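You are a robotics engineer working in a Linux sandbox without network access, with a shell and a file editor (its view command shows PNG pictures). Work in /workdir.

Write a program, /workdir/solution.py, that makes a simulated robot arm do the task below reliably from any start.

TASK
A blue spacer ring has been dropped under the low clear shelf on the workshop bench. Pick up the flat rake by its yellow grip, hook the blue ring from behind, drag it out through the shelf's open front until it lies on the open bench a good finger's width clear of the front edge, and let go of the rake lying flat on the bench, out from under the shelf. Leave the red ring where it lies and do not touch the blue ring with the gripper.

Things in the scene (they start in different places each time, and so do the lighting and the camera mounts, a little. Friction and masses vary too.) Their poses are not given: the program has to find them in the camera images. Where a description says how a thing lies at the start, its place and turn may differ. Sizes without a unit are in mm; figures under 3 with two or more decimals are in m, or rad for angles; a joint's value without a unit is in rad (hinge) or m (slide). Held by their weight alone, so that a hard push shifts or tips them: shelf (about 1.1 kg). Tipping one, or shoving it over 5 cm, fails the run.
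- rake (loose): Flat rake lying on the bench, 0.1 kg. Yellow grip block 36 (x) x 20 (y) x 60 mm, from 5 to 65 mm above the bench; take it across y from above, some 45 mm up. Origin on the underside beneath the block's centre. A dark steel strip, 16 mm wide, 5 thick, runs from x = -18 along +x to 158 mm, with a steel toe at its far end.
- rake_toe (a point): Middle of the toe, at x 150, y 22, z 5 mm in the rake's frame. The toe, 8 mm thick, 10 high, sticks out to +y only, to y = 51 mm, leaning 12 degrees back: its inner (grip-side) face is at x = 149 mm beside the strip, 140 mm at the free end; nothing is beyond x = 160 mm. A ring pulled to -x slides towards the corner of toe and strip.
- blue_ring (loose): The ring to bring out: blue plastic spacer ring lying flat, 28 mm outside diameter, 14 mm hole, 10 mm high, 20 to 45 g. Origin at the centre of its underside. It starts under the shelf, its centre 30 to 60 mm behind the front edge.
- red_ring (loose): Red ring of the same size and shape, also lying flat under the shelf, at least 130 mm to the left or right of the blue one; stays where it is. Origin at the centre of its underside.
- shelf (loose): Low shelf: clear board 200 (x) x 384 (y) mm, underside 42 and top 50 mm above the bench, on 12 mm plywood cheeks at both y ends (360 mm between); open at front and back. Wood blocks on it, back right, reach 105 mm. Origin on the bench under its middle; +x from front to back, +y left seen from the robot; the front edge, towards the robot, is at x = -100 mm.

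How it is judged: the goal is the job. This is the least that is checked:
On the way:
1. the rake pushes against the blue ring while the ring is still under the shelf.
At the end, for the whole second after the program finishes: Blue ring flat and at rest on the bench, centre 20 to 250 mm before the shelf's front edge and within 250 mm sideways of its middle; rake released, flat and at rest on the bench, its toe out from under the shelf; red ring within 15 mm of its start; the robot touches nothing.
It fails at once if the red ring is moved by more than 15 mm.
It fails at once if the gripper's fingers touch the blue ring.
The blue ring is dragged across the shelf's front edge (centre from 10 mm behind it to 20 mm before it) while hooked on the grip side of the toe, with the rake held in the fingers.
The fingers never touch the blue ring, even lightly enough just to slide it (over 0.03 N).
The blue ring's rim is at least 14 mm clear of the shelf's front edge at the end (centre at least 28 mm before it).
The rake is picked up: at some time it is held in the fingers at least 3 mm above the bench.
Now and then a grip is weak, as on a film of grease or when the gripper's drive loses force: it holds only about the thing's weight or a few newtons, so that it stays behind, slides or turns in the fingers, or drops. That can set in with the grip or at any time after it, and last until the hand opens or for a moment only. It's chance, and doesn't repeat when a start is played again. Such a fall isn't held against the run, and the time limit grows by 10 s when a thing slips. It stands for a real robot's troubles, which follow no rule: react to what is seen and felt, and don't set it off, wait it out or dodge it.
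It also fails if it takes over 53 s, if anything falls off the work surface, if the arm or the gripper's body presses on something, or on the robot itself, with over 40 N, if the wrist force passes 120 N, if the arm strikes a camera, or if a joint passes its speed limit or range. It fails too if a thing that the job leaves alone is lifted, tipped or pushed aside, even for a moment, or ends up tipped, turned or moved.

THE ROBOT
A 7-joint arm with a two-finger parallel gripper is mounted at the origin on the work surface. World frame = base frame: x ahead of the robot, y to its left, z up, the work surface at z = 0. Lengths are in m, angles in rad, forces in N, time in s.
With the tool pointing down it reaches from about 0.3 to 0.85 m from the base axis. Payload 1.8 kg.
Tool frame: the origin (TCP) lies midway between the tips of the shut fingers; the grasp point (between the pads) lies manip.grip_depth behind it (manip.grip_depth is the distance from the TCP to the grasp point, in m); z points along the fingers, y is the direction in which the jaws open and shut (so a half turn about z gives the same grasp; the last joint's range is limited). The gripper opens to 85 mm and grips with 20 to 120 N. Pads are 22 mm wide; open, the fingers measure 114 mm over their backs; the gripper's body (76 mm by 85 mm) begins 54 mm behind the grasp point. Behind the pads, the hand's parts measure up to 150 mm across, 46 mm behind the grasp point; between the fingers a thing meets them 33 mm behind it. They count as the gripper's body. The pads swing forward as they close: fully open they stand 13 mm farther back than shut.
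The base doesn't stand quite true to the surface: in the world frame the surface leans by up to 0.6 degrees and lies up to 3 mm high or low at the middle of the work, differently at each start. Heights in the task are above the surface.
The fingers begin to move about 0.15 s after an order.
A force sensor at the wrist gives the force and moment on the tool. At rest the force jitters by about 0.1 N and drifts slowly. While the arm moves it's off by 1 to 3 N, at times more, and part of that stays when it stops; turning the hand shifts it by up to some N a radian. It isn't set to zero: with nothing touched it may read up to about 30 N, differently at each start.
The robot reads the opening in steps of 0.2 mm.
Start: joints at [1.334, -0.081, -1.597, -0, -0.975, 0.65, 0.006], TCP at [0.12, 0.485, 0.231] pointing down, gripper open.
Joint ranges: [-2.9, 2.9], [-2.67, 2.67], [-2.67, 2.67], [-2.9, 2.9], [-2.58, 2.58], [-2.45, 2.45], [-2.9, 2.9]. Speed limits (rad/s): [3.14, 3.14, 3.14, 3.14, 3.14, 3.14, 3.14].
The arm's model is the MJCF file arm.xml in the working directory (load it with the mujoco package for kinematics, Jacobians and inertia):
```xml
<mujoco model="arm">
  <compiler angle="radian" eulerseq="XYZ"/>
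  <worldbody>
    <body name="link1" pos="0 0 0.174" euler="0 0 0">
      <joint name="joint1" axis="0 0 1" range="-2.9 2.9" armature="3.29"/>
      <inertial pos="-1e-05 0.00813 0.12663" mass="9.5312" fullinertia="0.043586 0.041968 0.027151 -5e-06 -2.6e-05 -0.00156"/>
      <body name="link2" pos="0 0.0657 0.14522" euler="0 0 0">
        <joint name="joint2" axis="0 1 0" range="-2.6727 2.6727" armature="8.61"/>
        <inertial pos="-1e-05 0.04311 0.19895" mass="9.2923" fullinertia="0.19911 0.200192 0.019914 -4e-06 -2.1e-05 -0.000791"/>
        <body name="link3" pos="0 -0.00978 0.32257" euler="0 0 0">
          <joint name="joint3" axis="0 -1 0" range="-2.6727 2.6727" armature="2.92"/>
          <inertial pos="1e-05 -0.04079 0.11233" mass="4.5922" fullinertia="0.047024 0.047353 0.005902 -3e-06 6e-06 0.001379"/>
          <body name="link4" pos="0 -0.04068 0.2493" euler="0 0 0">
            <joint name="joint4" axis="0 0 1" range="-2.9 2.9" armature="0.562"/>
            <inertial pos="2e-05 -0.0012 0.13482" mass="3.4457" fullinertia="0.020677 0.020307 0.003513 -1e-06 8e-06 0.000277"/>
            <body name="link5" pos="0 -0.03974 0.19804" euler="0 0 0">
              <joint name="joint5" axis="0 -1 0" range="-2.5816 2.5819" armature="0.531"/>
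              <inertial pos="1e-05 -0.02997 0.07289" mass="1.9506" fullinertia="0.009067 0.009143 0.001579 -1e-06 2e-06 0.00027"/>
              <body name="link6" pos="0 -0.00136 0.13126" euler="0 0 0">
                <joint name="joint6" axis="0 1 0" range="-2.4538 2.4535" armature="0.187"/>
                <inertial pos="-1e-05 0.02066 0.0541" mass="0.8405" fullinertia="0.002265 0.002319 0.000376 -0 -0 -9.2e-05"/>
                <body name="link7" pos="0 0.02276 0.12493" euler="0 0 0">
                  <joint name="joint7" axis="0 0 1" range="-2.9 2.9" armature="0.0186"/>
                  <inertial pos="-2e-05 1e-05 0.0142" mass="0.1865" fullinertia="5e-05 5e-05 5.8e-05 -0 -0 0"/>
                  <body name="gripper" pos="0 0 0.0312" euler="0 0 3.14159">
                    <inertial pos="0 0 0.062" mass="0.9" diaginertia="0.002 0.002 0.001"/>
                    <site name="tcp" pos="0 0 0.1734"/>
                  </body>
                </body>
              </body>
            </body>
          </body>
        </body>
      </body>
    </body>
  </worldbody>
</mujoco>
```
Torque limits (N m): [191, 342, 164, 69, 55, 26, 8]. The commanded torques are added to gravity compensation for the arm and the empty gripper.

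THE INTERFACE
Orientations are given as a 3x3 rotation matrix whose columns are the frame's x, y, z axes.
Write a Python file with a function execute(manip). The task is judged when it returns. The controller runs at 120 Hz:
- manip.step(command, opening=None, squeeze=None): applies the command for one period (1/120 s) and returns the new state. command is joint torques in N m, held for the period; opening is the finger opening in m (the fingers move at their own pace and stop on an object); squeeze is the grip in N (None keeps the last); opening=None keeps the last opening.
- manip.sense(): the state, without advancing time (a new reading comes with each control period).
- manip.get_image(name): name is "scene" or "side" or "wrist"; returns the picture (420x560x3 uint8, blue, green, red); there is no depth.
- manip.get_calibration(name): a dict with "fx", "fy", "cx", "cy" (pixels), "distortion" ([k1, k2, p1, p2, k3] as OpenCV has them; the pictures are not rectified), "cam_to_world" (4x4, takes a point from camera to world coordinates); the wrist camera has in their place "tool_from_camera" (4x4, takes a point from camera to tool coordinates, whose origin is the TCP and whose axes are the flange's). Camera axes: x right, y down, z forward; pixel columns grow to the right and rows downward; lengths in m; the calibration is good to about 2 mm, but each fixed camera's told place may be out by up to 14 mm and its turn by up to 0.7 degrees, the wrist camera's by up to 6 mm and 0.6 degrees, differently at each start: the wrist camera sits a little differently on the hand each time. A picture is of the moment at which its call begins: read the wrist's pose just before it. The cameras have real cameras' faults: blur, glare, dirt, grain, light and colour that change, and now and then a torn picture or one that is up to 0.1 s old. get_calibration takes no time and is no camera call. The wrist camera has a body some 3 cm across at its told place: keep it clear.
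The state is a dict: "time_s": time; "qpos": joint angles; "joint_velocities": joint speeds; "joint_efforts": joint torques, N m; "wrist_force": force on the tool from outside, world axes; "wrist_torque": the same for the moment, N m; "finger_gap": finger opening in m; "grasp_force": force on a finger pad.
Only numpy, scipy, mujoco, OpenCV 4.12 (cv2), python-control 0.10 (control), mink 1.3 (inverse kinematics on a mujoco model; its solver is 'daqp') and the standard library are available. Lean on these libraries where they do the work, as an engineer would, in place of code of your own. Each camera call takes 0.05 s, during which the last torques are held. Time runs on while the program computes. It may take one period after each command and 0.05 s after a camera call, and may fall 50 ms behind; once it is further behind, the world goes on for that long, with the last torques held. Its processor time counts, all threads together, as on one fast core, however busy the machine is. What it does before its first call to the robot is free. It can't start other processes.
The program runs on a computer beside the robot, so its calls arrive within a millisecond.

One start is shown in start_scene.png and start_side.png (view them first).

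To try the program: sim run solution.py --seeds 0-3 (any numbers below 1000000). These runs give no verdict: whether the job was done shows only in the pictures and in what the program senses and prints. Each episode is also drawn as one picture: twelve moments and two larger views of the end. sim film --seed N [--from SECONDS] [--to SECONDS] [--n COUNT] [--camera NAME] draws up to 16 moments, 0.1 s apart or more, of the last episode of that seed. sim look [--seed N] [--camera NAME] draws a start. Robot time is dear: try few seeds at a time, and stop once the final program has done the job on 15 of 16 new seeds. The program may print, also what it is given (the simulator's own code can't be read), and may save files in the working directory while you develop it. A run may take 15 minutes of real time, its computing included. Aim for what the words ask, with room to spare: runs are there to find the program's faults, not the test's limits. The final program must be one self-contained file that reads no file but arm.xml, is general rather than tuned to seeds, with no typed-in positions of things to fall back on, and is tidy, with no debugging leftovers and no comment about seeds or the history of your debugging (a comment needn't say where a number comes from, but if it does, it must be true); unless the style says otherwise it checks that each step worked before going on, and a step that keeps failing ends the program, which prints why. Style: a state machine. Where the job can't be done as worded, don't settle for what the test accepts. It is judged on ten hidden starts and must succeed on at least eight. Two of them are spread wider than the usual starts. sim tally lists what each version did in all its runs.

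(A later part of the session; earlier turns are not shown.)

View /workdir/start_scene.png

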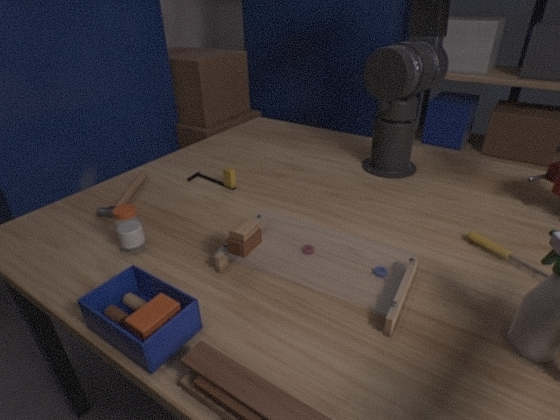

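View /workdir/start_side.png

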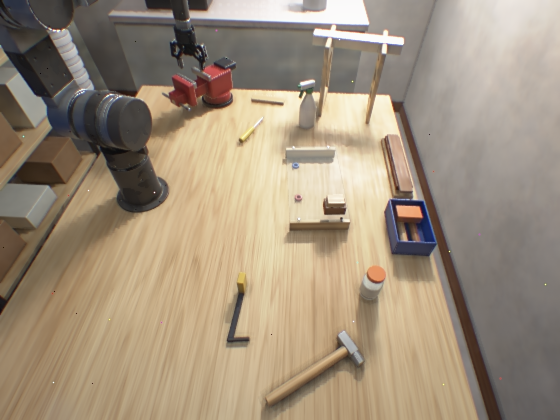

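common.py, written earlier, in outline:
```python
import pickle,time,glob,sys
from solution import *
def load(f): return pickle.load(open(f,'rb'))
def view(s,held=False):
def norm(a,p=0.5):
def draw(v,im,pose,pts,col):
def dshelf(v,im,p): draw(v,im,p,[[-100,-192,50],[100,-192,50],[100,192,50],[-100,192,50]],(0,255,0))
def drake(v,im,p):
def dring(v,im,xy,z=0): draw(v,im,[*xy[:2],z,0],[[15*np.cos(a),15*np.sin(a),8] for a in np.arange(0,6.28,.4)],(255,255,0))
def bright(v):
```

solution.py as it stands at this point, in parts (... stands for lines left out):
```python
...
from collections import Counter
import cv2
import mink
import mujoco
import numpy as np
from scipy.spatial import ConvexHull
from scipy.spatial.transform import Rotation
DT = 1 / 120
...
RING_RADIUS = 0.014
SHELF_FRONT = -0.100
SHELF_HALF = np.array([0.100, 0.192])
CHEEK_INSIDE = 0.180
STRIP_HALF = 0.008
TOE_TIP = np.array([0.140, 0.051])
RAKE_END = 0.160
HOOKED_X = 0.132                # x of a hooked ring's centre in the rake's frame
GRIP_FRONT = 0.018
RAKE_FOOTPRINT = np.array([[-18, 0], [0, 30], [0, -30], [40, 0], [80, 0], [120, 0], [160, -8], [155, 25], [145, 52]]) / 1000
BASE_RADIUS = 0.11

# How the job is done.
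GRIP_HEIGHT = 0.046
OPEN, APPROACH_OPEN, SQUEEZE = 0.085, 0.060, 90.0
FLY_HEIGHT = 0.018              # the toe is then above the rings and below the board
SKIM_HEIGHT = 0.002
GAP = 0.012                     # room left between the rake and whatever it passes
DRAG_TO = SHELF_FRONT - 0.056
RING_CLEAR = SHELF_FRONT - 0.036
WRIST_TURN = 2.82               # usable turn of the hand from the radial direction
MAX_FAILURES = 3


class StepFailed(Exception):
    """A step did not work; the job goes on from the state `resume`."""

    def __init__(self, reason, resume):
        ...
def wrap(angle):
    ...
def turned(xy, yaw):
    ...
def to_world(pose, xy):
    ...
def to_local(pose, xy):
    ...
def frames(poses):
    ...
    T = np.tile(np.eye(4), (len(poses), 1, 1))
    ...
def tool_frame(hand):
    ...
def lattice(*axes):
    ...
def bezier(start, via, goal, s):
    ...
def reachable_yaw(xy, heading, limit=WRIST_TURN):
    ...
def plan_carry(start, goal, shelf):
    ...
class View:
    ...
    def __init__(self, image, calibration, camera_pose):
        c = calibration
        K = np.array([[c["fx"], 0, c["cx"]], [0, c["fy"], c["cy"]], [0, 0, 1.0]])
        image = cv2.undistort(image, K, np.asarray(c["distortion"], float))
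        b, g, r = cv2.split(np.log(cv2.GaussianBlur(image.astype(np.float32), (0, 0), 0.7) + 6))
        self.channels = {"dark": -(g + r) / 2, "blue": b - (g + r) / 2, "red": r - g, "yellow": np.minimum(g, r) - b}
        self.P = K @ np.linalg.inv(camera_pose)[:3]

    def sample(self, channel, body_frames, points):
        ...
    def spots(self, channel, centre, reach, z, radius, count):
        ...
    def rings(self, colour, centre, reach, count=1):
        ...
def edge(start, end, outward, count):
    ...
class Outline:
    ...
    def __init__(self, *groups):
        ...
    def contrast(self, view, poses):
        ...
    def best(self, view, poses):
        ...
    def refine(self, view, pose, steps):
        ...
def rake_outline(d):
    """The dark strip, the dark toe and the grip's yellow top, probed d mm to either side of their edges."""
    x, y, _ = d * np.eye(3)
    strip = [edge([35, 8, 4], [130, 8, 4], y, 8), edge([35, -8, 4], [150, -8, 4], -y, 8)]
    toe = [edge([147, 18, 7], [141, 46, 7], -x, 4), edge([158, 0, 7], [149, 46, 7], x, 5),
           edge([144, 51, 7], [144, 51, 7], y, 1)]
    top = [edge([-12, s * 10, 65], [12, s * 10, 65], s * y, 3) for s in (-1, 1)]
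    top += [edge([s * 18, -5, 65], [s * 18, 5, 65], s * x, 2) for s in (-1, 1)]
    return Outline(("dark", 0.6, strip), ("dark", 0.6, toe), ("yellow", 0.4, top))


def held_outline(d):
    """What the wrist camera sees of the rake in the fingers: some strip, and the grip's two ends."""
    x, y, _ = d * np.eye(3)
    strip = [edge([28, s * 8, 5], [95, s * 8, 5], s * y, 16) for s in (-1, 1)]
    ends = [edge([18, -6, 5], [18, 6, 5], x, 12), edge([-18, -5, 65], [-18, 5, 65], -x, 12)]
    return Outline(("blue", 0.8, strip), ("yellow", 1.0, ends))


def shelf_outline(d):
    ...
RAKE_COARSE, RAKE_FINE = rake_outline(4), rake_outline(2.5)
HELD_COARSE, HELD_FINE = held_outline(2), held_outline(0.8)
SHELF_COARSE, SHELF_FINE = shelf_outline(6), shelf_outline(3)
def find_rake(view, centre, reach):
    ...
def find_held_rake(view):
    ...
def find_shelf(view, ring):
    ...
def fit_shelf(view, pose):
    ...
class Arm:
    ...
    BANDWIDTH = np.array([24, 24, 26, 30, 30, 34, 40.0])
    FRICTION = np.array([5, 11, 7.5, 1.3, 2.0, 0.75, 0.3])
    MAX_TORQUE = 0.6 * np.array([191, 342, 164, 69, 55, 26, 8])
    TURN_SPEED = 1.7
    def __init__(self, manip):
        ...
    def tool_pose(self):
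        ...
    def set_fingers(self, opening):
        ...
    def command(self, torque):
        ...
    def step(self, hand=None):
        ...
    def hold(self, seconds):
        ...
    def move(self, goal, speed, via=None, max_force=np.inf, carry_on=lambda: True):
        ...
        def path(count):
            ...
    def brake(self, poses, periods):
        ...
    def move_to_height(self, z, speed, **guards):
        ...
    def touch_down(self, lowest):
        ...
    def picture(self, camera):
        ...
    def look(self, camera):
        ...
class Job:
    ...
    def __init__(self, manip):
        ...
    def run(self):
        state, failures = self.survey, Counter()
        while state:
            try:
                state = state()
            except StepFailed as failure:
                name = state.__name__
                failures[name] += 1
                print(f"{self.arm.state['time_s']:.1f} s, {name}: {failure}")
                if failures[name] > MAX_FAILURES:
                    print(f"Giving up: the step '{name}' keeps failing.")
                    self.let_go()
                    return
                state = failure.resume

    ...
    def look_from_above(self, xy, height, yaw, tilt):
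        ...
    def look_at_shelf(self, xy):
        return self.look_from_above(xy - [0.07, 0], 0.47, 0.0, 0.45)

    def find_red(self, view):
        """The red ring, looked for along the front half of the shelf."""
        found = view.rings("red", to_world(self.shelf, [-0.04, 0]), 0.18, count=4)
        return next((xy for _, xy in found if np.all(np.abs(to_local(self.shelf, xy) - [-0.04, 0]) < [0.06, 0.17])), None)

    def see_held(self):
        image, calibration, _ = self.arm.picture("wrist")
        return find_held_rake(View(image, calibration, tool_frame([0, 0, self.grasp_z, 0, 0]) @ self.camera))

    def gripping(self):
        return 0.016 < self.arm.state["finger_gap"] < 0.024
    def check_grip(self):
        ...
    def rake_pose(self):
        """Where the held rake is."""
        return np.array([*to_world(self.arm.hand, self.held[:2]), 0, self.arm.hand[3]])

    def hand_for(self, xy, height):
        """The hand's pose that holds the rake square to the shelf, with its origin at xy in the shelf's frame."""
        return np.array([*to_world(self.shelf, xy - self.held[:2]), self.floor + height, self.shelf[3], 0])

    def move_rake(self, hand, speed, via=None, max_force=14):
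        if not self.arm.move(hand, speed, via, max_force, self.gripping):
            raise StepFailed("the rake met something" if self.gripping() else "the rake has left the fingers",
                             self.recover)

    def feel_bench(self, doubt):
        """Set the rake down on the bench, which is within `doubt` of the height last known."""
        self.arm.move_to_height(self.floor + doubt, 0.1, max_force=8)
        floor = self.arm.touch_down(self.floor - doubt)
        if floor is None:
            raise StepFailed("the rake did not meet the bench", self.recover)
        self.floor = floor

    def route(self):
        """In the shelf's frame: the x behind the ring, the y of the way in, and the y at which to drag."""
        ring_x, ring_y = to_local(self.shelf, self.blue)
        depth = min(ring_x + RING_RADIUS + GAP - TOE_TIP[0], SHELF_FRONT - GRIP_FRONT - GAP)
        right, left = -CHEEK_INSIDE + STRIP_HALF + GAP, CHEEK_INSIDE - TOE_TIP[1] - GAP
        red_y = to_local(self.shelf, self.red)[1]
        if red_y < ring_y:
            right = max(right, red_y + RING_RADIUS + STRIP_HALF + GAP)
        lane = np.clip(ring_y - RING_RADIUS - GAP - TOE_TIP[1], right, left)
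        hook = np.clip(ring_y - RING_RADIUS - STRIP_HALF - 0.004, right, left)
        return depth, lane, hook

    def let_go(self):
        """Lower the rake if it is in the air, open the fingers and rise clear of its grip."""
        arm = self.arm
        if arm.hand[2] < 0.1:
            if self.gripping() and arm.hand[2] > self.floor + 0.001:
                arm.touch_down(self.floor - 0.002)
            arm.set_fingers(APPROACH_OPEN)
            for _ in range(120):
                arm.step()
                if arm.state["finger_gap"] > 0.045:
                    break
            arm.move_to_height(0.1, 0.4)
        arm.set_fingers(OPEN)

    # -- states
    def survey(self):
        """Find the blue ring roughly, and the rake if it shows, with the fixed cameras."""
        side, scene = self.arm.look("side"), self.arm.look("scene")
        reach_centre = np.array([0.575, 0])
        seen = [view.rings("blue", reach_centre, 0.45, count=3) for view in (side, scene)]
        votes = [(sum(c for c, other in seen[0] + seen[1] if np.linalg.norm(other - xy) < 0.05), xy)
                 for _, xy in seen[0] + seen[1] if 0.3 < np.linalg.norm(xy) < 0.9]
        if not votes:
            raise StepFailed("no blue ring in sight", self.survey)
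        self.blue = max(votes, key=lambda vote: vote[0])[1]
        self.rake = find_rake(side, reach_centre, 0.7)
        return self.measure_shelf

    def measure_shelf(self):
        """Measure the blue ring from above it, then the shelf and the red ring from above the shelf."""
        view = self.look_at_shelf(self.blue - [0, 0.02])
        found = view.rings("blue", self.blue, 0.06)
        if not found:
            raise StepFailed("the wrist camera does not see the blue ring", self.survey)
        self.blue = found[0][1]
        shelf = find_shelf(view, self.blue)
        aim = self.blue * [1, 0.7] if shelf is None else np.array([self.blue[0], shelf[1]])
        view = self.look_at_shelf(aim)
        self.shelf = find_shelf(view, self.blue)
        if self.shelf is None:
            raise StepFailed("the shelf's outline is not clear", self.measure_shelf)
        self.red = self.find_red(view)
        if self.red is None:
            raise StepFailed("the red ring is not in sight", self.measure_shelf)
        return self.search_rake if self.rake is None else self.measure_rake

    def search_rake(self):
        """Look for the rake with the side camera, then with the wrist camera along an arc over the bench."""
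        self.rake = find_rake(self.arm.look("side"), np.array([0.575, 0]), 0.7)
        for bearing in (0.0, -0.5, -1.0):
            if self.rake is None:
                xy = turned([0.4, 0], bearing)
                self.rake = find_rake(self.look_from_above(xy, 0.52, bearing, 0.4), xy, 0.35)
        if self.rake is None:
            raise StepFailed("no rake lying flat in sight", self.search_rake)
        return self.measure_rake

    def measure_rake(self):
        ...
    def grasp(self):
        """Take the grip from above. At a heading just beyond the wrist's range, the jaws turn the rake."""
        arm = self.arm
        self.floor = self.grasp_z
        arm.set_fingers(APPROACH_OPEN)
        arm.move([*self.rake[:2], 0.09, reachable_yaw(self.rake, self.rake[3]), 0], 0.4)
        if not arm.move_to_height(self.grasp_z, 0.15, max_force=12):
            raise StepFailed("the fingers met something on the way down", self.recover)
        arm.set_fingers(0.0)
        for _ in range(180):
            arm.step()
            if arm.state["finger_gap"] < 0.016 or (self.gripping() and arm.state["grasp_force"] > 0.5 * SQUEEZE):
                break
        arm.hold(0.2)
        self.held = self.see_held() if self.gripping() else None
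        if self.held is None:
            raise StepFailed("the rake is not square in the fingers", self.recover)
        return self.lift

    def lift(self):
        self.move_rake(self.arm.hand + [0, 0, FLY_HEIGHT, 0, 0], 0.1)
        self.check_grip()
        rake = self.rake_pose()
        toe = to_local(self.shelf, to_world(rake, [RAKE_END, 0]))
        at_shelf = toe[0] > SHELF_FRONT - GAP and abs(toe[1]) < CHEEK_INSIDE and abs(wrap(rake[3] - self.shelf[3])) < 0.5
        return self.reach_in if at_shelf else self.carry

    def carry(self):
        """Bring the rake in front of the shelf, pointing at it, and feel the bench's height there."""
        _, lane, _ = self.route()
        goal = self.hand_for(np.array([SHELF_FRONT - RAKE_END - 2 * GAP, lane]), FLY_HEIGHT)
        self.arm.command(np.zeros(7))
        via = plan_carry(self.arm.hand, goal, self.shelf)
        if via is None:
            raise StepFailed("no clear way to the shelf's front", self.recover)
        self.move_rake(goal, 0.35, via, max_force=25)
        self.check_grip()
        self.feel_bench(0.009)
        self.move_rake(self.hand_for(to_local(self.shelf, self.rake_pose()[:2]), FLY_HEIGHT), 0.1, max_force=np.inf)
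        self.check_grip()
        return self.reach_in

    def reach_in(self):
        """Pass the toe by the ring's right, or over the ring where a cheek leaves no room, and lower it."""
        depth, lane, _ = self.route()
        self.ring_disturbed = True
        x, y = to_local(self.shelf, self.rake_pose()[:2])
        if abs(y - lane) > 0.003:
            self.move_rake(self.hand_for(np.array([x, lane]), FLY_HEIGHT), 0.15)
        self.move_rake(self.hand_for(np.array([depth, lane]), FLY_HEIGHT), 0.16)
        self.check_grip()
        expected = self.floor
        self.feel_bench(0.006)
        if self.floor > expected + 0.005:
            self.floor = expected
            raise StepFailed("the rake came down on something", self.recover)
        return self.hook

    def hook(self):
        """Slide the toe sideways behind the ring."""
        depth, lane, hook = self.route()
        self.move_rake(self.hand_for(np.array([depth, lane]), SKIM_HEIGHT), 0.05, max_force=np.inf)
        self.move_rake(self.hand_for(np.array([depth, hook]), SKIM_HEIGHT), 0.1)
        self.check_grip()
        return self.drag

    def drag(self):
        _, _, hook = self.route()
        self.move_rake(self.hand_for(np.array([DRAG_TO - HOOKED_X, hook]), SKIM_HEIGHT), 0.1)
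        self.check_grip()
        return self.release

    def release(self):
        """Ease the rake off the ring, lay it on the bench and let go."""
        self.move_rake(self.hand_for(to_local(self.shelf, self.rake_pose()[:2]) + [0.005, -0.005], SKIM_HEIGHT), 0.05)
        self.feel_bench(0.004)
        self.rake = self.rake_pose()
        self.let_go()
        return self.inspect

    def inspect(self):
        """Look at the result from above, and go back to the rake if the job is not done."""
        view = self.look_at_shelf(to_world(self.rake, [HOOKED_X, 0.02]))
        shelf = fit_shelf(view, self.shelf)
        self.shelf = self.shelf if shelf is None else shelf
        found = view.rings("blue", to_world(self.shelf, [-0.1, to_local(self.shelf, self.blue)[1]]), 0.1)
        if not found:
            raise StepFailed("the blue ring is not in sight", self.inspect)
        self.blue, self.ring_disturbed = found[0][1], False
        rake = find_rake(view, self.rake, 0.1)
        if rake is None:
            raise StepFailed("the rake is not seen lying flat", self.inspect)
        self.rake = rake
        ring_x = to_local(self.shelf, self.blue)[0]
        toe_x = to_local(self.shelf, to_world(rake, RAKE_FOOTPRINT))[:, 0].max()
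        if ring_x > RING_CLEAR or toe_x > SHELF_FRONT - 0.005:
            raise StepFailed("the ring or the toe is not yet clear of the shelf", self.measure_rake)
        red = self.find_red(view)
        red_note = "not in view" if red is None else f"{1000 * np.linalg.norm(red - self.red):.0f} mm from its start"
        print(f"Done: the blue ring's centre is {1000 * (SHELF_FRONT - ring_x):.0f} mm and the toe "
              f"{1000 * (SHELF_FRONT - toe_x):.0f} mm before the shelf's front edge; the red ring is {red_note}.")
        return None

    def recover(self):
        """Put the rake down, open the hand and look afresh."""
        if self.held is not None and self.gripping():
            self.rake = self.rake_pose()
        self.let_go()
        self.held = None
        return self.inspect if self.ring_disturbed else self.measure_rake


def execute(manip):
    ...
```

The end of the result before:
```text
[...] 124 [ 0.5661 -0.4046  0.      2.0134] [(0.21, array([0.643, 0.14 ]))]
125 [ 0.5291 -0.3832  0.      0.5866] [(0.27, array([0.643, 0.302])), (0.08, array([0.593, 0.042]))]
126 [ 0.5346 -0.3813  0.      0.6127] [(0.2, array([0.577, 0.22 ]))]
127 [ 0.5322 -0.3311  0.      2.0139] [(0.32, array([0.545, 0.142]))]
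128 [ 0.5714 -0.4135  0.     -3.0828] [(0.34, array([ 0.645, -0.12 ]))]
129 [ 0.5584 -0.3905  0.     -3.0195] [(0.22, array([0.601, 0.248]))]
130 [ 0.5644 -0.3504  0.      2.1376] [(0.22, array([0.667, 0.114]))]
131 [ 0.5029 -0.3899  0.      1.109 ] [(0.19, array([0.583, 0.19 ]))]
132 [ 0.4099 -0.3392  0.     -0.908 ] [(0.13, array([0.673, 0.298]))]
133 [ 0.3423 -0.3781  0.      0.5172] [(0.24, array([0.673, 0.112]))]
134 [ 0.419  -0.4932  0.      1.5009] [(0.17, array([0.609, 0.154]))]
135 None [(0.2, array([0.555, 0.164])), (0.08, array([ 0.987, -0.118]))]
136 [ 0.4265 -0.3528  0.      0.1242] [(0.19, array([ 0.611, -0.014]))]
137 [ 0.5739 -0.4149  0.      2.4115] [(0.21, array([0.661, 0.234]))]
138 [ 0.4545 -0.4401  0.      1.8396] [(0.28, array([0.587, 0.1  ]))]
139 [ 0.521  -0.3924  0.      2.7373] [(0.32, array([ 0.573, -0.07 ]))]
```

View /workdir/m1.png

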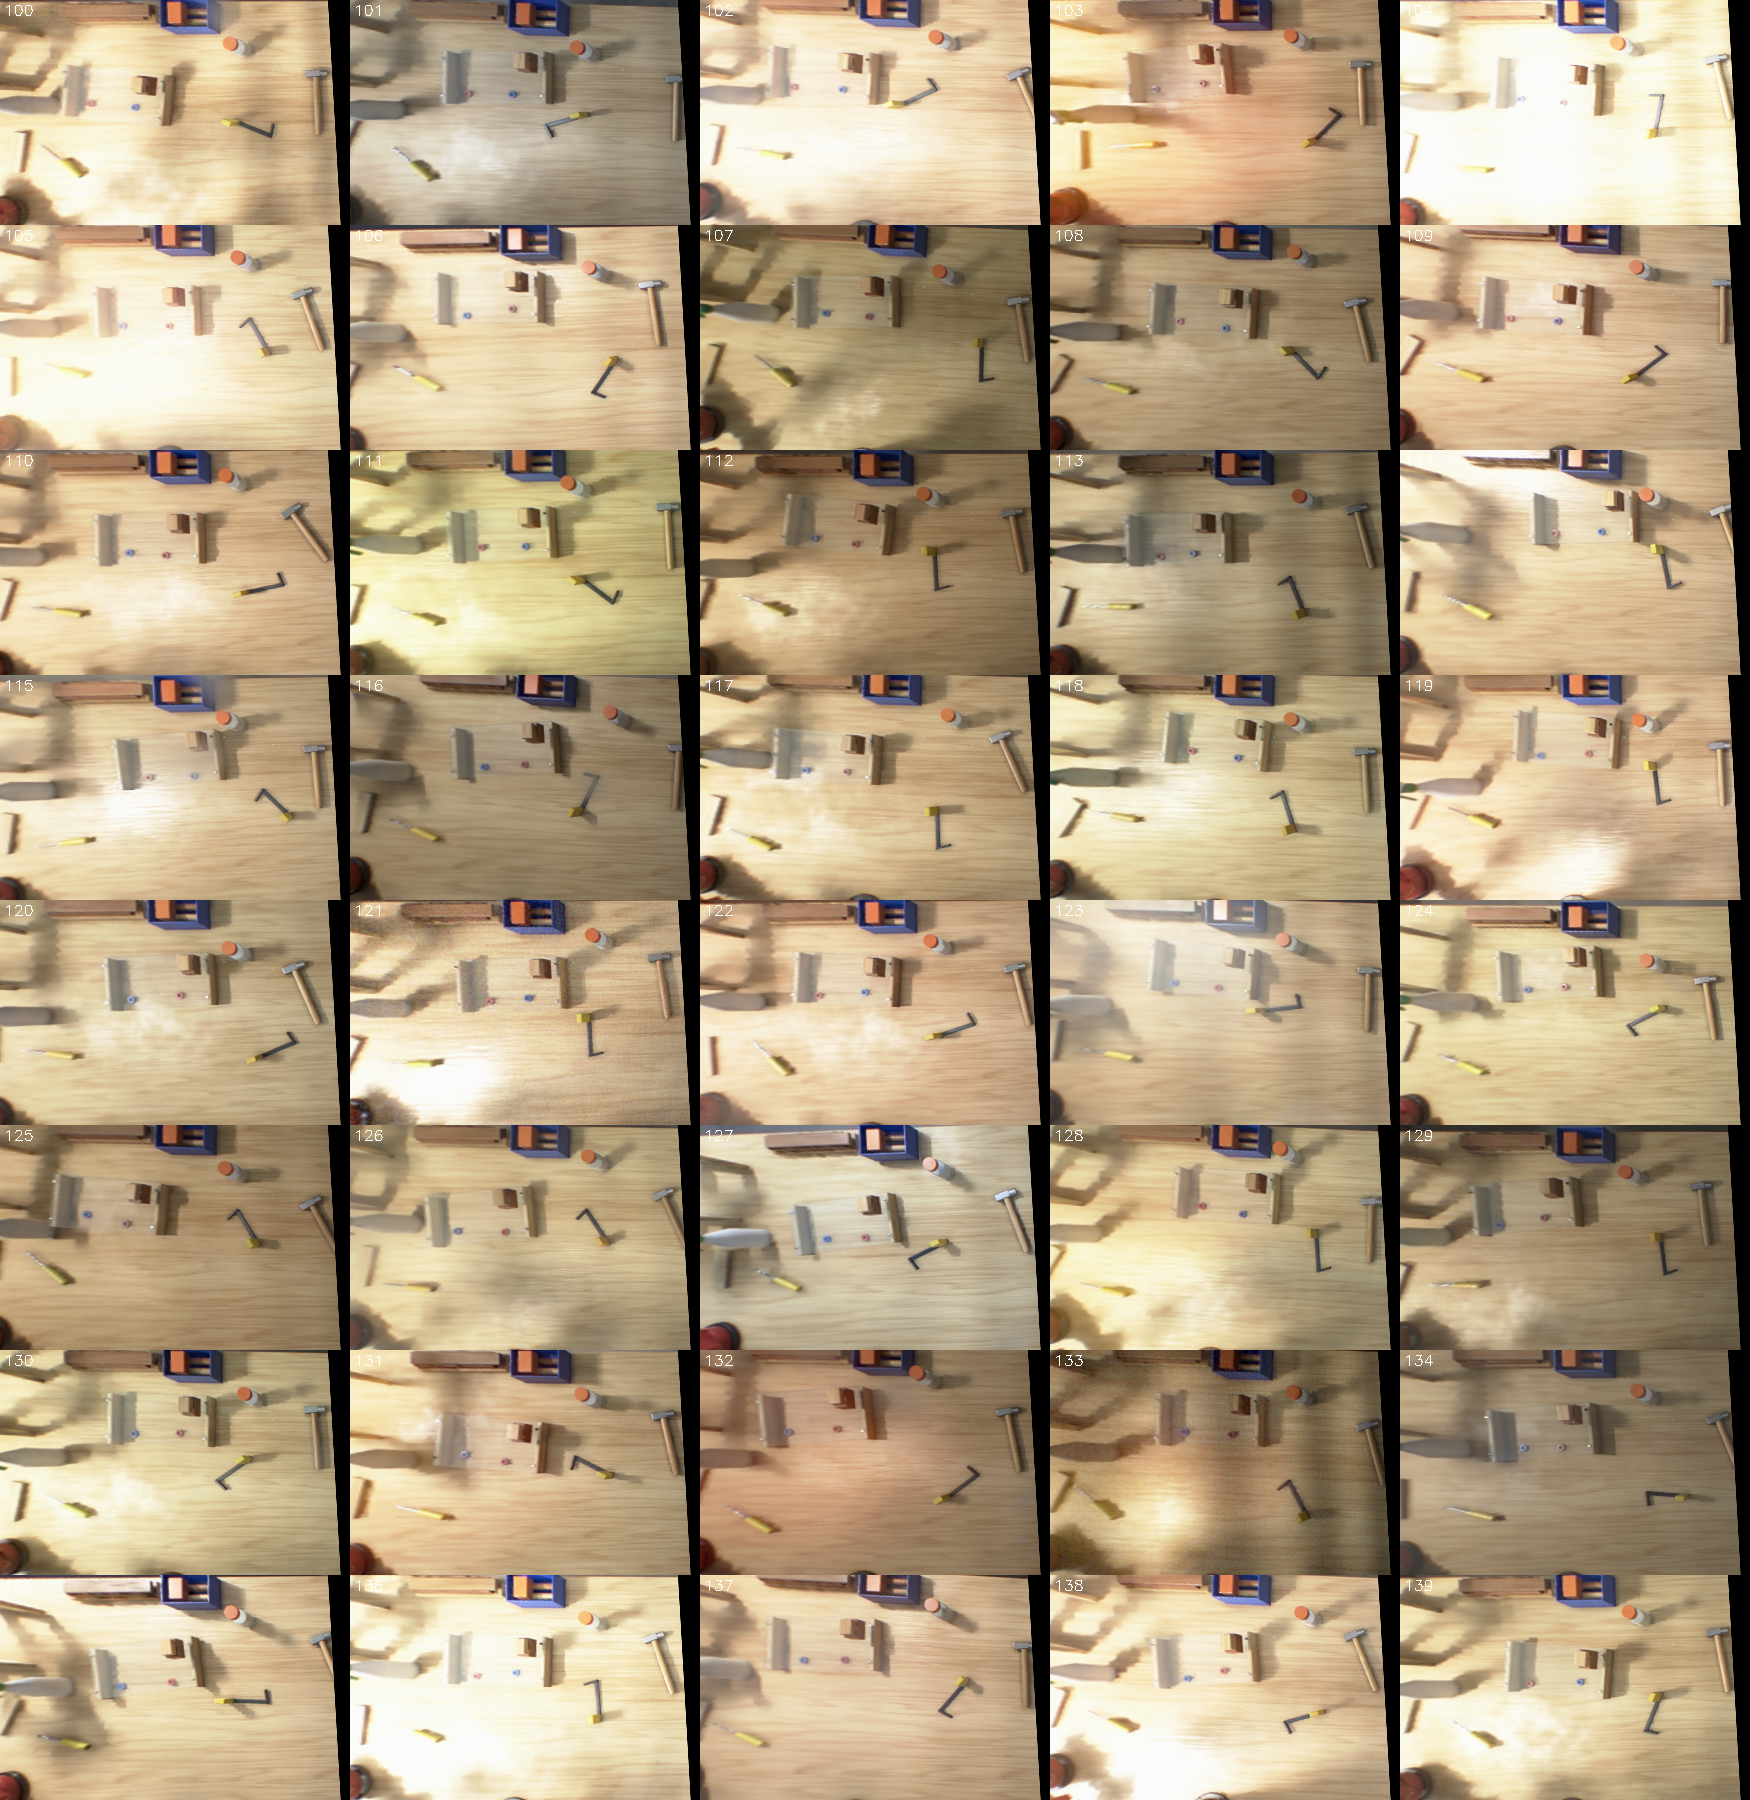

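```bash
cd /workdir; python - <<'EOF'
s=open('solution.py').read()
def rep(a,b,n=1):
    global s
    assert s.count(a)>=1,a
    s=s.replace(a,b)
def between(a,b,new):
    global s
    i=s.index(a); j=s.index(b,i); s=s[:i]+new+s[j:]
rep('''        self.channels = {"dark": -(g + r) / 2, "blue": b - (g + r) / 2, "red": r - g, "yellow": np.minimum(g, r) - b}
''','''        yellow = np.minimum(g, r) - b
        self.channels = {"blue": b - (g + r) / 2, "red": r - g,
                         "steel": b - g - r,                                        # darker or greyer than wood
                         "yellow": np.maximum(yellow, np.median(yellow[::4, ::4]))}  # yellower than wood
''')
rep('''("dark", 0.6, strip), ("dark", 0.6, toe), ("yellow", 0.4, top)''','''("steel", 0.7, strip), ("steel", 0.7, toe), ("yellow", 0.3, top)''')
rep('''("yellow", 1.0, ends)''','''("yellow", 0.5, ends)''')
rep('''HOOKED_X = 0.132                # x of a hooked ring's centre in the rake's frame''','''HOOKED = np.array([0.132, 0.026])  # a hooked ring's centre in the rake's frame''')
rep("0.085, 0.060, 90.0","0.085, 0.056, 90.0")
rep('''DRAG_TO = SHELF_FRONT - 0.056
RING_CLEAR = SHELF_FRONT - 0.036
''','''TOE_OUT = 0.026                 # how far before the shelf's front edge the toe waits, and ends up
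RING_CLEAR = 0.036              # the least distance of the ring's centre before that edge at the end
MAX_SWING = 0.6                 # largest turn of the rake from square to the shelf
''')
between("    def see_held(self)","    def move_rake(",'''    def sweep(self, find):
        """Search the bench with the wrist camera, along an arc, until `find` returns something."""
        for bearing in (0.0, -0.7, 0.4):
            view = self.look_from_above(turned([0.42, 0], bearing), 0.52, bearing, 0.4)
            found = find(view, turned([0.55, 0], bearing))
            if found is not None:
                return found
        return None

    def see_held(self):
        """How far the rake sits from its ideal place in the fingers, or None if it is not square in them."""
        image, calibration, _ = self.arm.picture("wrist")
        pose = find_held_rake(View(image, calibration, tool_frame([0, 0, self.grasp_z, 0, 0]) @ self.camera))
        if pose is None or abs(pose[3]) > 0.08:
            return None
        return pose[:3] + [0, 0.06 * pose[3], 0]

    def gripping(self):
        state = self.arm.state
        return 0.016 < state["finger_gap"] < 0.024 and state["grasp_force"] > 0.5 * SQUEEZE

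    def check_grip(self):
        """Fails if the rake has slid or drooped in the fingers in two pictures running."""
        for _ in range(2):
            seen = self.see_held() if self.gripping() else None
            if seen is not None and np.linalg.norm(seen - self.held) < 0.004:
                return
        raise StepFailed("the grip has weakened or the rake has slipped in it", self.recover)

    def rake_pose(self):
        """Where the held rake is."""
        return np.array([*to_world(self.arm.hand, self.held[:2]), 0, self.arm.hand[3]])

    def hand_for(self, xy, height, swing=0.0):
        """The hand's pose that puts the rake at xy, turned by swing, in the shelf's frame."""
        origin = to_world(self.shelf, xy - turned(self.held[:2], swing))
        return np.array([*origin, self.floor + height, self.shelf[3] + swing, 0])

    def hand_outside(self, ring_y, height):
        """The hand's pose that has the toe before the shelf and the hook's corner at the shelf's y = ring_y.

        The grip is swung towards the robot's base, where the bench is clear, unless that would turn
        the hook's open side forwards.
        """
        swing = self.swing()
        x = SHELF_FRONT - TOE_OUT - turned(RAKE_FOOTPRINT, swing)[:, 0].max()
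        return self.hand_for(np.array([x, ring_y - turned(HOOKED, swing)[1]]), height, swing)

    def swing(self):
        return np.clip(np.arctan2(self.blue[1], self.blue[0]) - self.shelf[3], 0, MAX_SWING)

''')
rep('''"the rake met something" if self.gripping() else "the rake has left the fingers",
                             self.recover)''','''"the rake met something" if self.gripping() else "the grip has given way", self.recover)''')
rep("hook = np.clip(ring_y - RING_RADIUS - STRIP_HALF - 0.004, right, left)","hook = np.clip(ring_y - HOOKED[1], right, left)")
rep('''            if self.gripping() and arm.hand[2] > self.floor + 0.001:
                arm.touch_down(self.floor - 0.002)
''','''            if self.held is not None and arm.state["finger_gap"] > 0.016 and arm.hand[2] > self.floor + 0.001:
                if arm.hand[2] < self.floor + 0.008 or arm.move_to_height(self.floor + 0.006, 0.04, max_force=6):
                    arm.touch_down(self.floor - 0.002)
''')
between('''        if not votes:''','''    def measure_shelf''','''        self.rake = find_rake(side, reach_centre, 0.7)
        if not votes:
            return self.search_ring
        self.blue = max(votes, key=lambda vote: vote[0])[1]
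        return self.measure_shelf

    def search_ring(self):
        def find(view, centre):
            return next((xy for contrast, xy in view.rings("blue", centre, 0.3) if contrast > 0.15), None)

        self.blue = self.sweep(find)
        if self.blue is None:
            raise StepFailed("no blue ring in sight", self.search_ring)
        return self.measure_shelf

''')
rep('''does not see the blue ring", self.survey)''','''does not see the blue ring", self.search_ring)''')
between('''        """Look for the rake with the side''','''        if self.rake is None:
            raise''','''        self.rake = self.sweep(lambda view, centre: find_rake(view, centre, 0.35))
''')
rep('''if arm.state["finger_gap"] < 0.016 or (self.gripping() and arm.state["grasp_force"] > 0.5 * SQUEEZE):''','''if arm.state["finger_gap"] < 0.016 or self.gripping():''')
rep('''        for _ in range(180):''','''        for _ in range(120):''')
rep('"the rake is not square in the fingers", self.recover','"the rake is not firm and square in the fingers", self.recover')
rep('''        at_shelf = toe[0] > SHELF_FRONT - GAP and abs(toe[1]) < CHEEK_INSIDE and abs(wrap(rake[3] - self.shelf[3])) < 0.5
        return self.reach_in if at_shelf else self.carry''','''        facing_shelf = abs(toe[1]) < CHEEK_INSIDE - TOE_TIP[1] and abs(wrap(rake[3] - self.shelf[3])) < MAX_SWING + 0.1
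        return self.reach_in if facing_shelf and toe[0] > SHELF_FRONT - 2 * TOE_OUT else self.carry''')
rep('''self.hand_for(np.array([SHELF_FRONT - RAKE_END - 2 * GAP, lane]), FLY_HEIGHT)''','''self.hand_outside(lane + HOOKED[1], FLY_HEIGHT)''')
rep('''        self.move_rake(self.hand_for(to_local(self.shelf, self.rake_pose()[:2]), FLY_HEIGHT), 0.1, max_force=np.inf)
''','''        self.raise_rake(FLY_HEIGHT)
''')
rep('''        self.move_rake(self.arm.hand + [0, 0, FLY_HEIGHT, 0, 0], 0.1)
''','''        self.raise_rake(FLY_HEIGHT)
''')
rep('''        depth, lane, hook = self.route()
        self.move_rake(self.hand_for(np.array([depth, lane]), SKIM_HEIGHT), 0.05, max_force=np.inf)
''','''        depth, _, hook = self.route()
        self.raise_rake(SKIM_HEIGHT)
''')
rep('''    def feel_bench(''','''    def raise_rake(self, height):
        self.move_rake([*self.arm.hand[:2], self.floor + height, *self.arm.hand[3:]], 0.1, max_force=np.inf)

    def feel_bench(''')
rep('''        x, y = to_local(self.shelf, self.rake_pose()[:2])
        if abs(y - lane) > 0.003:
            self.move_rake(self.hand_for(np.array([x, lane]), FLY_HEIGHT), 0.15)
''','')
between('''    def drag(self):''','''        self.check_grip()''','''    def drag(self):
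        """Pull the ring out, letting it follow the rake's swing."""
        ring_x, _ = to_local(self.shelf, self.blue)
        _, _, hook = self.route()
        veer = (ring_x - SHELF_FRONT + 0.05) * np.tan(self.swing() / 2)
        self.move_rake(self.hand_outside(hook + HOOKED[1] - veer, SKIM_HEIGHT), 0.12)
''')
rep('''self.hand_for(to_local(self.shelf, self.rake_pose()[:2]) + [0.005, -0.005], SKIM_HEIGHT), 0.05)''','''[*to_world(self.arm.hand, [0.004, -0.004]), *self.arm.hand[2:]], 0.05)''')
rep("to_world(self.rake, [HOOKED_X, 0.02])","to_world(self.rake, HOOKED)")
rep("ring_x > RING_CLEAR or","ring_x > SHELF_FRONT - RING_CLEAR or")
rep('''        if self.held is not None and self.gripping():
            self.rake''','''        if self.held is not None:
            self.rake''')
rep('''        self.let_go()
        self.held = None
''','''        self.let_go()
''')
rep('''            arm.move_to_height(0.1, 0.4)
        arm.set_fingers(OPEN)
''','''            arm.move_to_height(0.1, 0.4)
        arm.set_fingers(OPEN)
        self.held = None
''')
open('solution.py','w').write(s)
EOF
cat > t3.py <<'EOF'
from common import *
cal=load('data/s0.pkl')['cal']['side']
def agree(v,p): return RAKE_COARSE.contrast(v,p).T.round(2)
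n=0
for s in range(100,140):
    im=cv2.imread(f'looks/side_{s}.png'); v=View(im,cal,cal['cam_to_world'])
    r=find_rake(v,np.array([.575,0]),.7); print(s,None if r is None else (r.round(2),agree(v,r)),end=' | ' if s%2==0 else '\n')
for f in sorted(glob.glob('data/r_*'))[2:]:
  print(f)
  for s in load(f)['shots']:
    if s[2] in('grasp','lift','carry','reach_in','hook','drag'):
        v=view(s,True); p=find_held_rake(v); print(' ',v.label,None if p is None else ((p*1e3).round(1),HELD_COARSE.contrast(v,p).T.round(2)))
EOF
python t3.py
```

```text
100 (array([ 0.52, -0.29,  0.  , -1.96]), array([[0.83, 0.74, 0.45]], dtype=float32)) | 101 None
102 (array([ 0.58, -0.16,  0.  , -1.12]), array([[0.62, 0.61, 0.21]], dtype=float32)) | 103 (array([ 0.43, -0.4 ,  0.  , -0.78]), array([[0.86, 0.81, 0.53]], dtype=float32))
104 (array([ 0.47, -0.38,  0.  , -0.08]), array([[0.28, 0.45, 0.63]], dtype=float32)) | 105 (array([ 0.49, -0.43,  0.  ,  0.54]), array([[0.58, 0.58, 0.51]], dtype=float32))
106 (array([ 0.46, -0.41,  0.  ,  2.53]), array([[0.87, 0.83, 0.58]], dtype=float32)) | 107 (array([ 0.53, -0.48,  0.  ,  3.1 ]), array([[0.92, 0.89, 0.59]], dtype=float32))
108 (array([ 0.5 , -0.32,  0.  , -2.39]), array([[0.78, 0.75, 0.44]], dtype=float32)) | 109 (array([ 0.39, -0.29,  0.  , -0.91]), array([[0.85, 0.79, 0.5 ]], dtype=float32))
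110 (array([ 0.43, -0.33,  0.  , -1.36]), array([[0.87, 0.79, 0.44]], dtype=float32)) | 111 (array([ 0.48, -0.28,  0.  , -2.23]), array([[0.84, 0.76, 0.37]], dtype=float32))
112 (array([ 0.6 , -0.29,  0.  , -3.11]), array([[0.77, 0.74, 0.5 ]], dtype=float32)) | 113 (array([ 0.35, -0.37,  0.  ,  0.42]), array([[0.79, 0.68, 0.43]], dtype=float32))
114 (array([ 0.6 , -0.4 ,  0.  , -2.95]), array([[0.78, 0.65, 0.58]], dtype=float32)) | 115 (array([ 0.44, -0.51,  0.  ,  0.83]), array([[0.8 , 0.68, 0.64]], dtype=float32))
116 None | 117 (array([ 0.46, -0.3 ,  0.  , -3.13]), array([[0.77, 0.76, 0.39]], dtype=float32))
118 (array([ 0.39, -0.33,  0.  ,  0.33]), array([[0.71, 0.69, 0.38]], dtype=float32)) | 119 (array([ 0.64, -0.37,  0.  , -3.04]), array([[0.84, 0.77, 0.29]], dtype=float32))
120 (array([ 0.37, -0.39,  0.  , -1.18]), array([[0.88, 0.78, 0.52]], dtype=float32)) | 121 (array([ 0.53, -0.31,  0.  , -3.11]), array([[0.77, 0.84, 0.48]], dtype=float32))
122 (array([ 0.46, -0.3 ,  0.  , -1.25]), array([[0.79, 0.73, 0.31]], dtype=float32)) | 123 (array([ 0.56, -0.2 ,  0.  , -1.45]), array([[0.67, 0.58, 0.47]], dtype=float32))
124 (array([ 0.57, -0.4 ,  0.  ,  2.01]), array([[0.7 , 0.67, 0.6 ]], dtype=float32)) | 125 (array([ 0.53, -0.38,  0.  ,  0.58]), array([[0.69, 0.72, 0.5 ]], dtype=float32))
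126 (array([ 0.54, -0.38,  0.  ,  0.62]), array([[0.78, 0.78, 0.52]], dtype=float32)) | 127 (array([ 0.53, -0.33,  0.  ,  2.01]), array([[0.85, 0.85, 0.58]], dtype=float32))
128 (array([ 0.57, -0.41,  0.  , -3.09]), array([[0.84, 0.82, 0.45]], dtype=float32)) | 129 (array([ 0.56, -0.39,  0.  , -3.02]), array([[0.86, 0.82, 0.28]], dtype=float32))
130 (array([ 0.56, -0.35,  0.  ,  2.14]), array([[0.73, 0.67, 0.59]], dtype=float32)) | 131 (array([ 0.5 , -0.39,  0.  ,  1.11]), array([[0.81, 0.7 , 0.62]], dtype=float32))
132 (array([ 0.41, -0.34,  0.  , -0.91]), array([[0.79, 0.73, 0.57]], dtype=float32)) | 133 (array([ 0.34, -0.38,  0.  ,  0.52]), array([[0.7 , 0.62, 0.51]], dtype=float32))
134 (array([ 0.42, -0.49,  0.  ,  1.5 ]), array([[0.83, 0.69, 0.67]], dtype=float32)) | 135 None
136 (array([ 0.43, -0.35,  0.  ,  0.13]), array([[0.62, 0.65, 0.32]], dtype=float32)) | 137 (array([ 0.57, -0.42,  0.  ,  2.41]), array([[0.83, 0.75, 0.6 ]], dtype=float32))
138 (array([ 0.45, -0.44,  0.  ,  1.84]), array([[0.51, 0.75, 0.64]], dtype=float32)) | 139 (array([ 0.52, -0.39,  0.  ,  2.73]), array([[0.75, 0.72, 0.46]], dtype=float32))
data/r_14038498.pkl
  grasp 7.6 (array([-1.6, -1.6, -4.9,  0.4]), array([[0.42, 0.63]], dtype=float32))
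  lift 8.1 (array([-1.5, -1.9, -4.6,  2.7]), array([[0.41, 0.63]], dtype=float32))
  carry 11.3 (array([-0.7, -1.6, -3.4,  4.8]), array([[0.43, 0.72]], dtype=float32))
  carry 12.6 (array([-0.2, -1.6, -2.5,  8.7]), array([[0.44, 0.72]], dtype=float32))
  reach_in 14.3 (array([-1.3, -1.5, -4.1,  3.7]), array([[0.3 , 0.69]], dtype=float32))
  hook 16.3 (array([-1. , -1.9, -3.9,  7.2]), array([[0.28, 0.68]], dtype=float32))
  drag 18.9 (array([-0.3, -1.9, -2.8,  9.4]), array([[0.43, 0.73]], dtype=float32))
data/r_14039044.pkl
  grasp 8.1 (array([ -0.1,   5.4,  -5.1, -19.1]), array([[0.55, 0.81]], dtype=float32))
  lift 8.7 (array([ -0.2,   4.4,  -5.4, -11.5]), array([[0.51, 0.83]], dtype=float32))
  carry 11.9 (array([  0.8,   4.8,  -2.4, -18. ]), array([[0.48, 0.73]], dtype=float32))
  carry 13.4 (array([  0.8,   5. ,  -2.4, -20.3]), array([[0.48, 0.72]], dtype=float32))
  reach_in 14.8 (array([  0.7,   5.1,  -2.4, -23. ]), array([[0.44, 0.72]], dtype=float32))
  hook 17.1 (array([  1. ,   4.8,  -2. , -14.7]), array([[0.45, 0.71]], dtype=float32))
  drag 19.4 (array([  1. ,   4.9,  -1.5, -14. ]), array([[0.46, 0.71]], dtype=float32))
data/r_14053113.pkl
  grasp 8.6 (array([ 1.4, -0.9, -0. , 59.1]), array([[0.39, 0.58]], dtype=float32))
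  lift 9.1 (array([ 1.4, -0.6,  0.1, 61.1]), array([[0.38, 0.59]], dtype=float32))
  carry 13.7 (array([-3.9, -2.1, -9.8, 11.7]), array([[0.45, 0.67]], dtype=float32))
  carry 13.8 (array([-3. , -2.1, -8.9, 13.2]), array([[0.45, 0.64]], dtype=float32))
  grasp 17.8 (array([-3.6, -1.9,  0.2, 12.1]), array([[0.45, 0.78]], dtype=float32))
  lift 18.4 (array([-2. , -1.8,  2. , 10.5]), array([[0.44, 0.66]], dtype=float32))
  carry 19.1 (array([ -9.7,  -0.4,  -5.9, -14.5]), array([[0.43, 0.74]], dtype=float32))
  carry 19.2 (array([-6.2, -1.8, -2.5,  9.5]), array([[0.45, 0.69]], dtype=float32))
  grasp 24.3 (array([-3.1, -2.3,  0.4, 22.4]), array([[0.45, 0.75]], dtype=float32))
  lift 24.8 (array([-2.9, -1.9,  0.6, 19.8]), array([[0.44, 0.76]], dtype=float32))
  carry 25.5 (array([-2.1, -1.1,  1.6, 10.9]), array([[0.45, 0.73]], dtype=float32))
  carry 27.0 (array([-3.8, -0.4,  0. , -1.7]), array([[0.45, 0.74]], dtype=float32))
  reach_in 28.8 (array([-1.5, -2.1,  2.1, 27.6]), array([[0.31, 0.73]], dtype=float32))
  hook 31.0 (array([-3. , -1.5,  0.6, 13.8]), array([[0.29, 0.75]], dtype=float32))
  drag 33.7 (array([-2.1, -1.9,  1.6, 18.1]), array([[0.44, 0.76]], dtype=float32))
data/r_14063487.pkl
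  grasp 7.8 (array([-1.9,  0.1, -9.9, 17.1]), array([[0.46, 0.73]], dtype=float32))
  lift 8.4 (array([ -2. ,  -0.2, -10.2,  14.5]), array([[0.43, 0.73]], dtype=float32))
  lift 8.5 (array([ -1.9,  -0.5, -10. ,  18.1]), array([[0.43, 0.73]], dtype=float32))
  grasp 13.5 (array([-3. , -0.7, -8.5, 24.7]), array([[0.45, 0.7 ]], dtype=float32))
  lift 14.1 (array([-3.1, -1.5, -8.8, 28.7]), array([[0.42, 0.7 ]], dtype=float32))
  lift 14.1 (array([-3.1, -1.2, -8.7, 25.3]), array([[0.42, 0.71]], dtype=float32))
  grasp 19.4 (array([-3. , -0.4, -8.5, 11.3]), array([[0.45, 0.69]], dtype=float32))
  lift 19.9 (array([-3. , -1. , -8.5, 13. ]), array([[0.42, 0.7 ]], dtype=float32))
  carry 25.3 (array([-3.1, -1.1, -8.1, 24.5]), array([[0.4 , 0.75]], dtype=float32))
  carry 25.4 (array([-3.2, -1.1, -8.4, 23.7]), array([[0.4 , 0.76]], dtype=float32))
  grasp 30.5 (array([-4. , -1. , -9.9, 22.7]), array([[0.44, 0.83]], dtype=float32))
  lift 31.1 (array([ -4. ,  -0.9, -10. ,  26.3]), array([[0.42, 0.82]], dtype=float32))
  carry 31.8 (array([ -4. ,  -0.8, -10. ,  23. ]), array([[0.43, 0.81]], dtype=float32))
  carry 33.2 (array([-3.9, -0.8, -9.8, 23.6]), array([[0.42, 0.81]], dtype=float32))
  reach_in 34.6 (array([-4. , -0.9, -9.9, 28.3]), array([[0.41, 0.73]], dtype=float32))
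  reach_in 34.7 (array([-4. , -0.9, -9.9, 28.5]), array([[0.41, 0.73]], dtype=float32))
  grasp 41.1 (array([ -2.5,   2.4,  -3.1, -15.5]), array([[0.42, 0.65]], dtype=float32))
  lift 41.6 (array([ -3.2,   2.8,  -4.1, -18.9]), array([[0.4 , 0.64]], dtype=float32))
  reach_in 42.3 (array([ -3.4,   3. ,  -4.4, -23.5]), array([[0.4 , 0.61]], dtype=float32))
  hook 44.4 (array([ -1.9,   2.9,  -2.6, -20.8]), array([[0.45, 0.59]], dtype=float32))
  drag 46.6 (array([-2.9,  1.3, -4.2,  0.2]), array([[0.47, 0.75]], dtype=float32))
```

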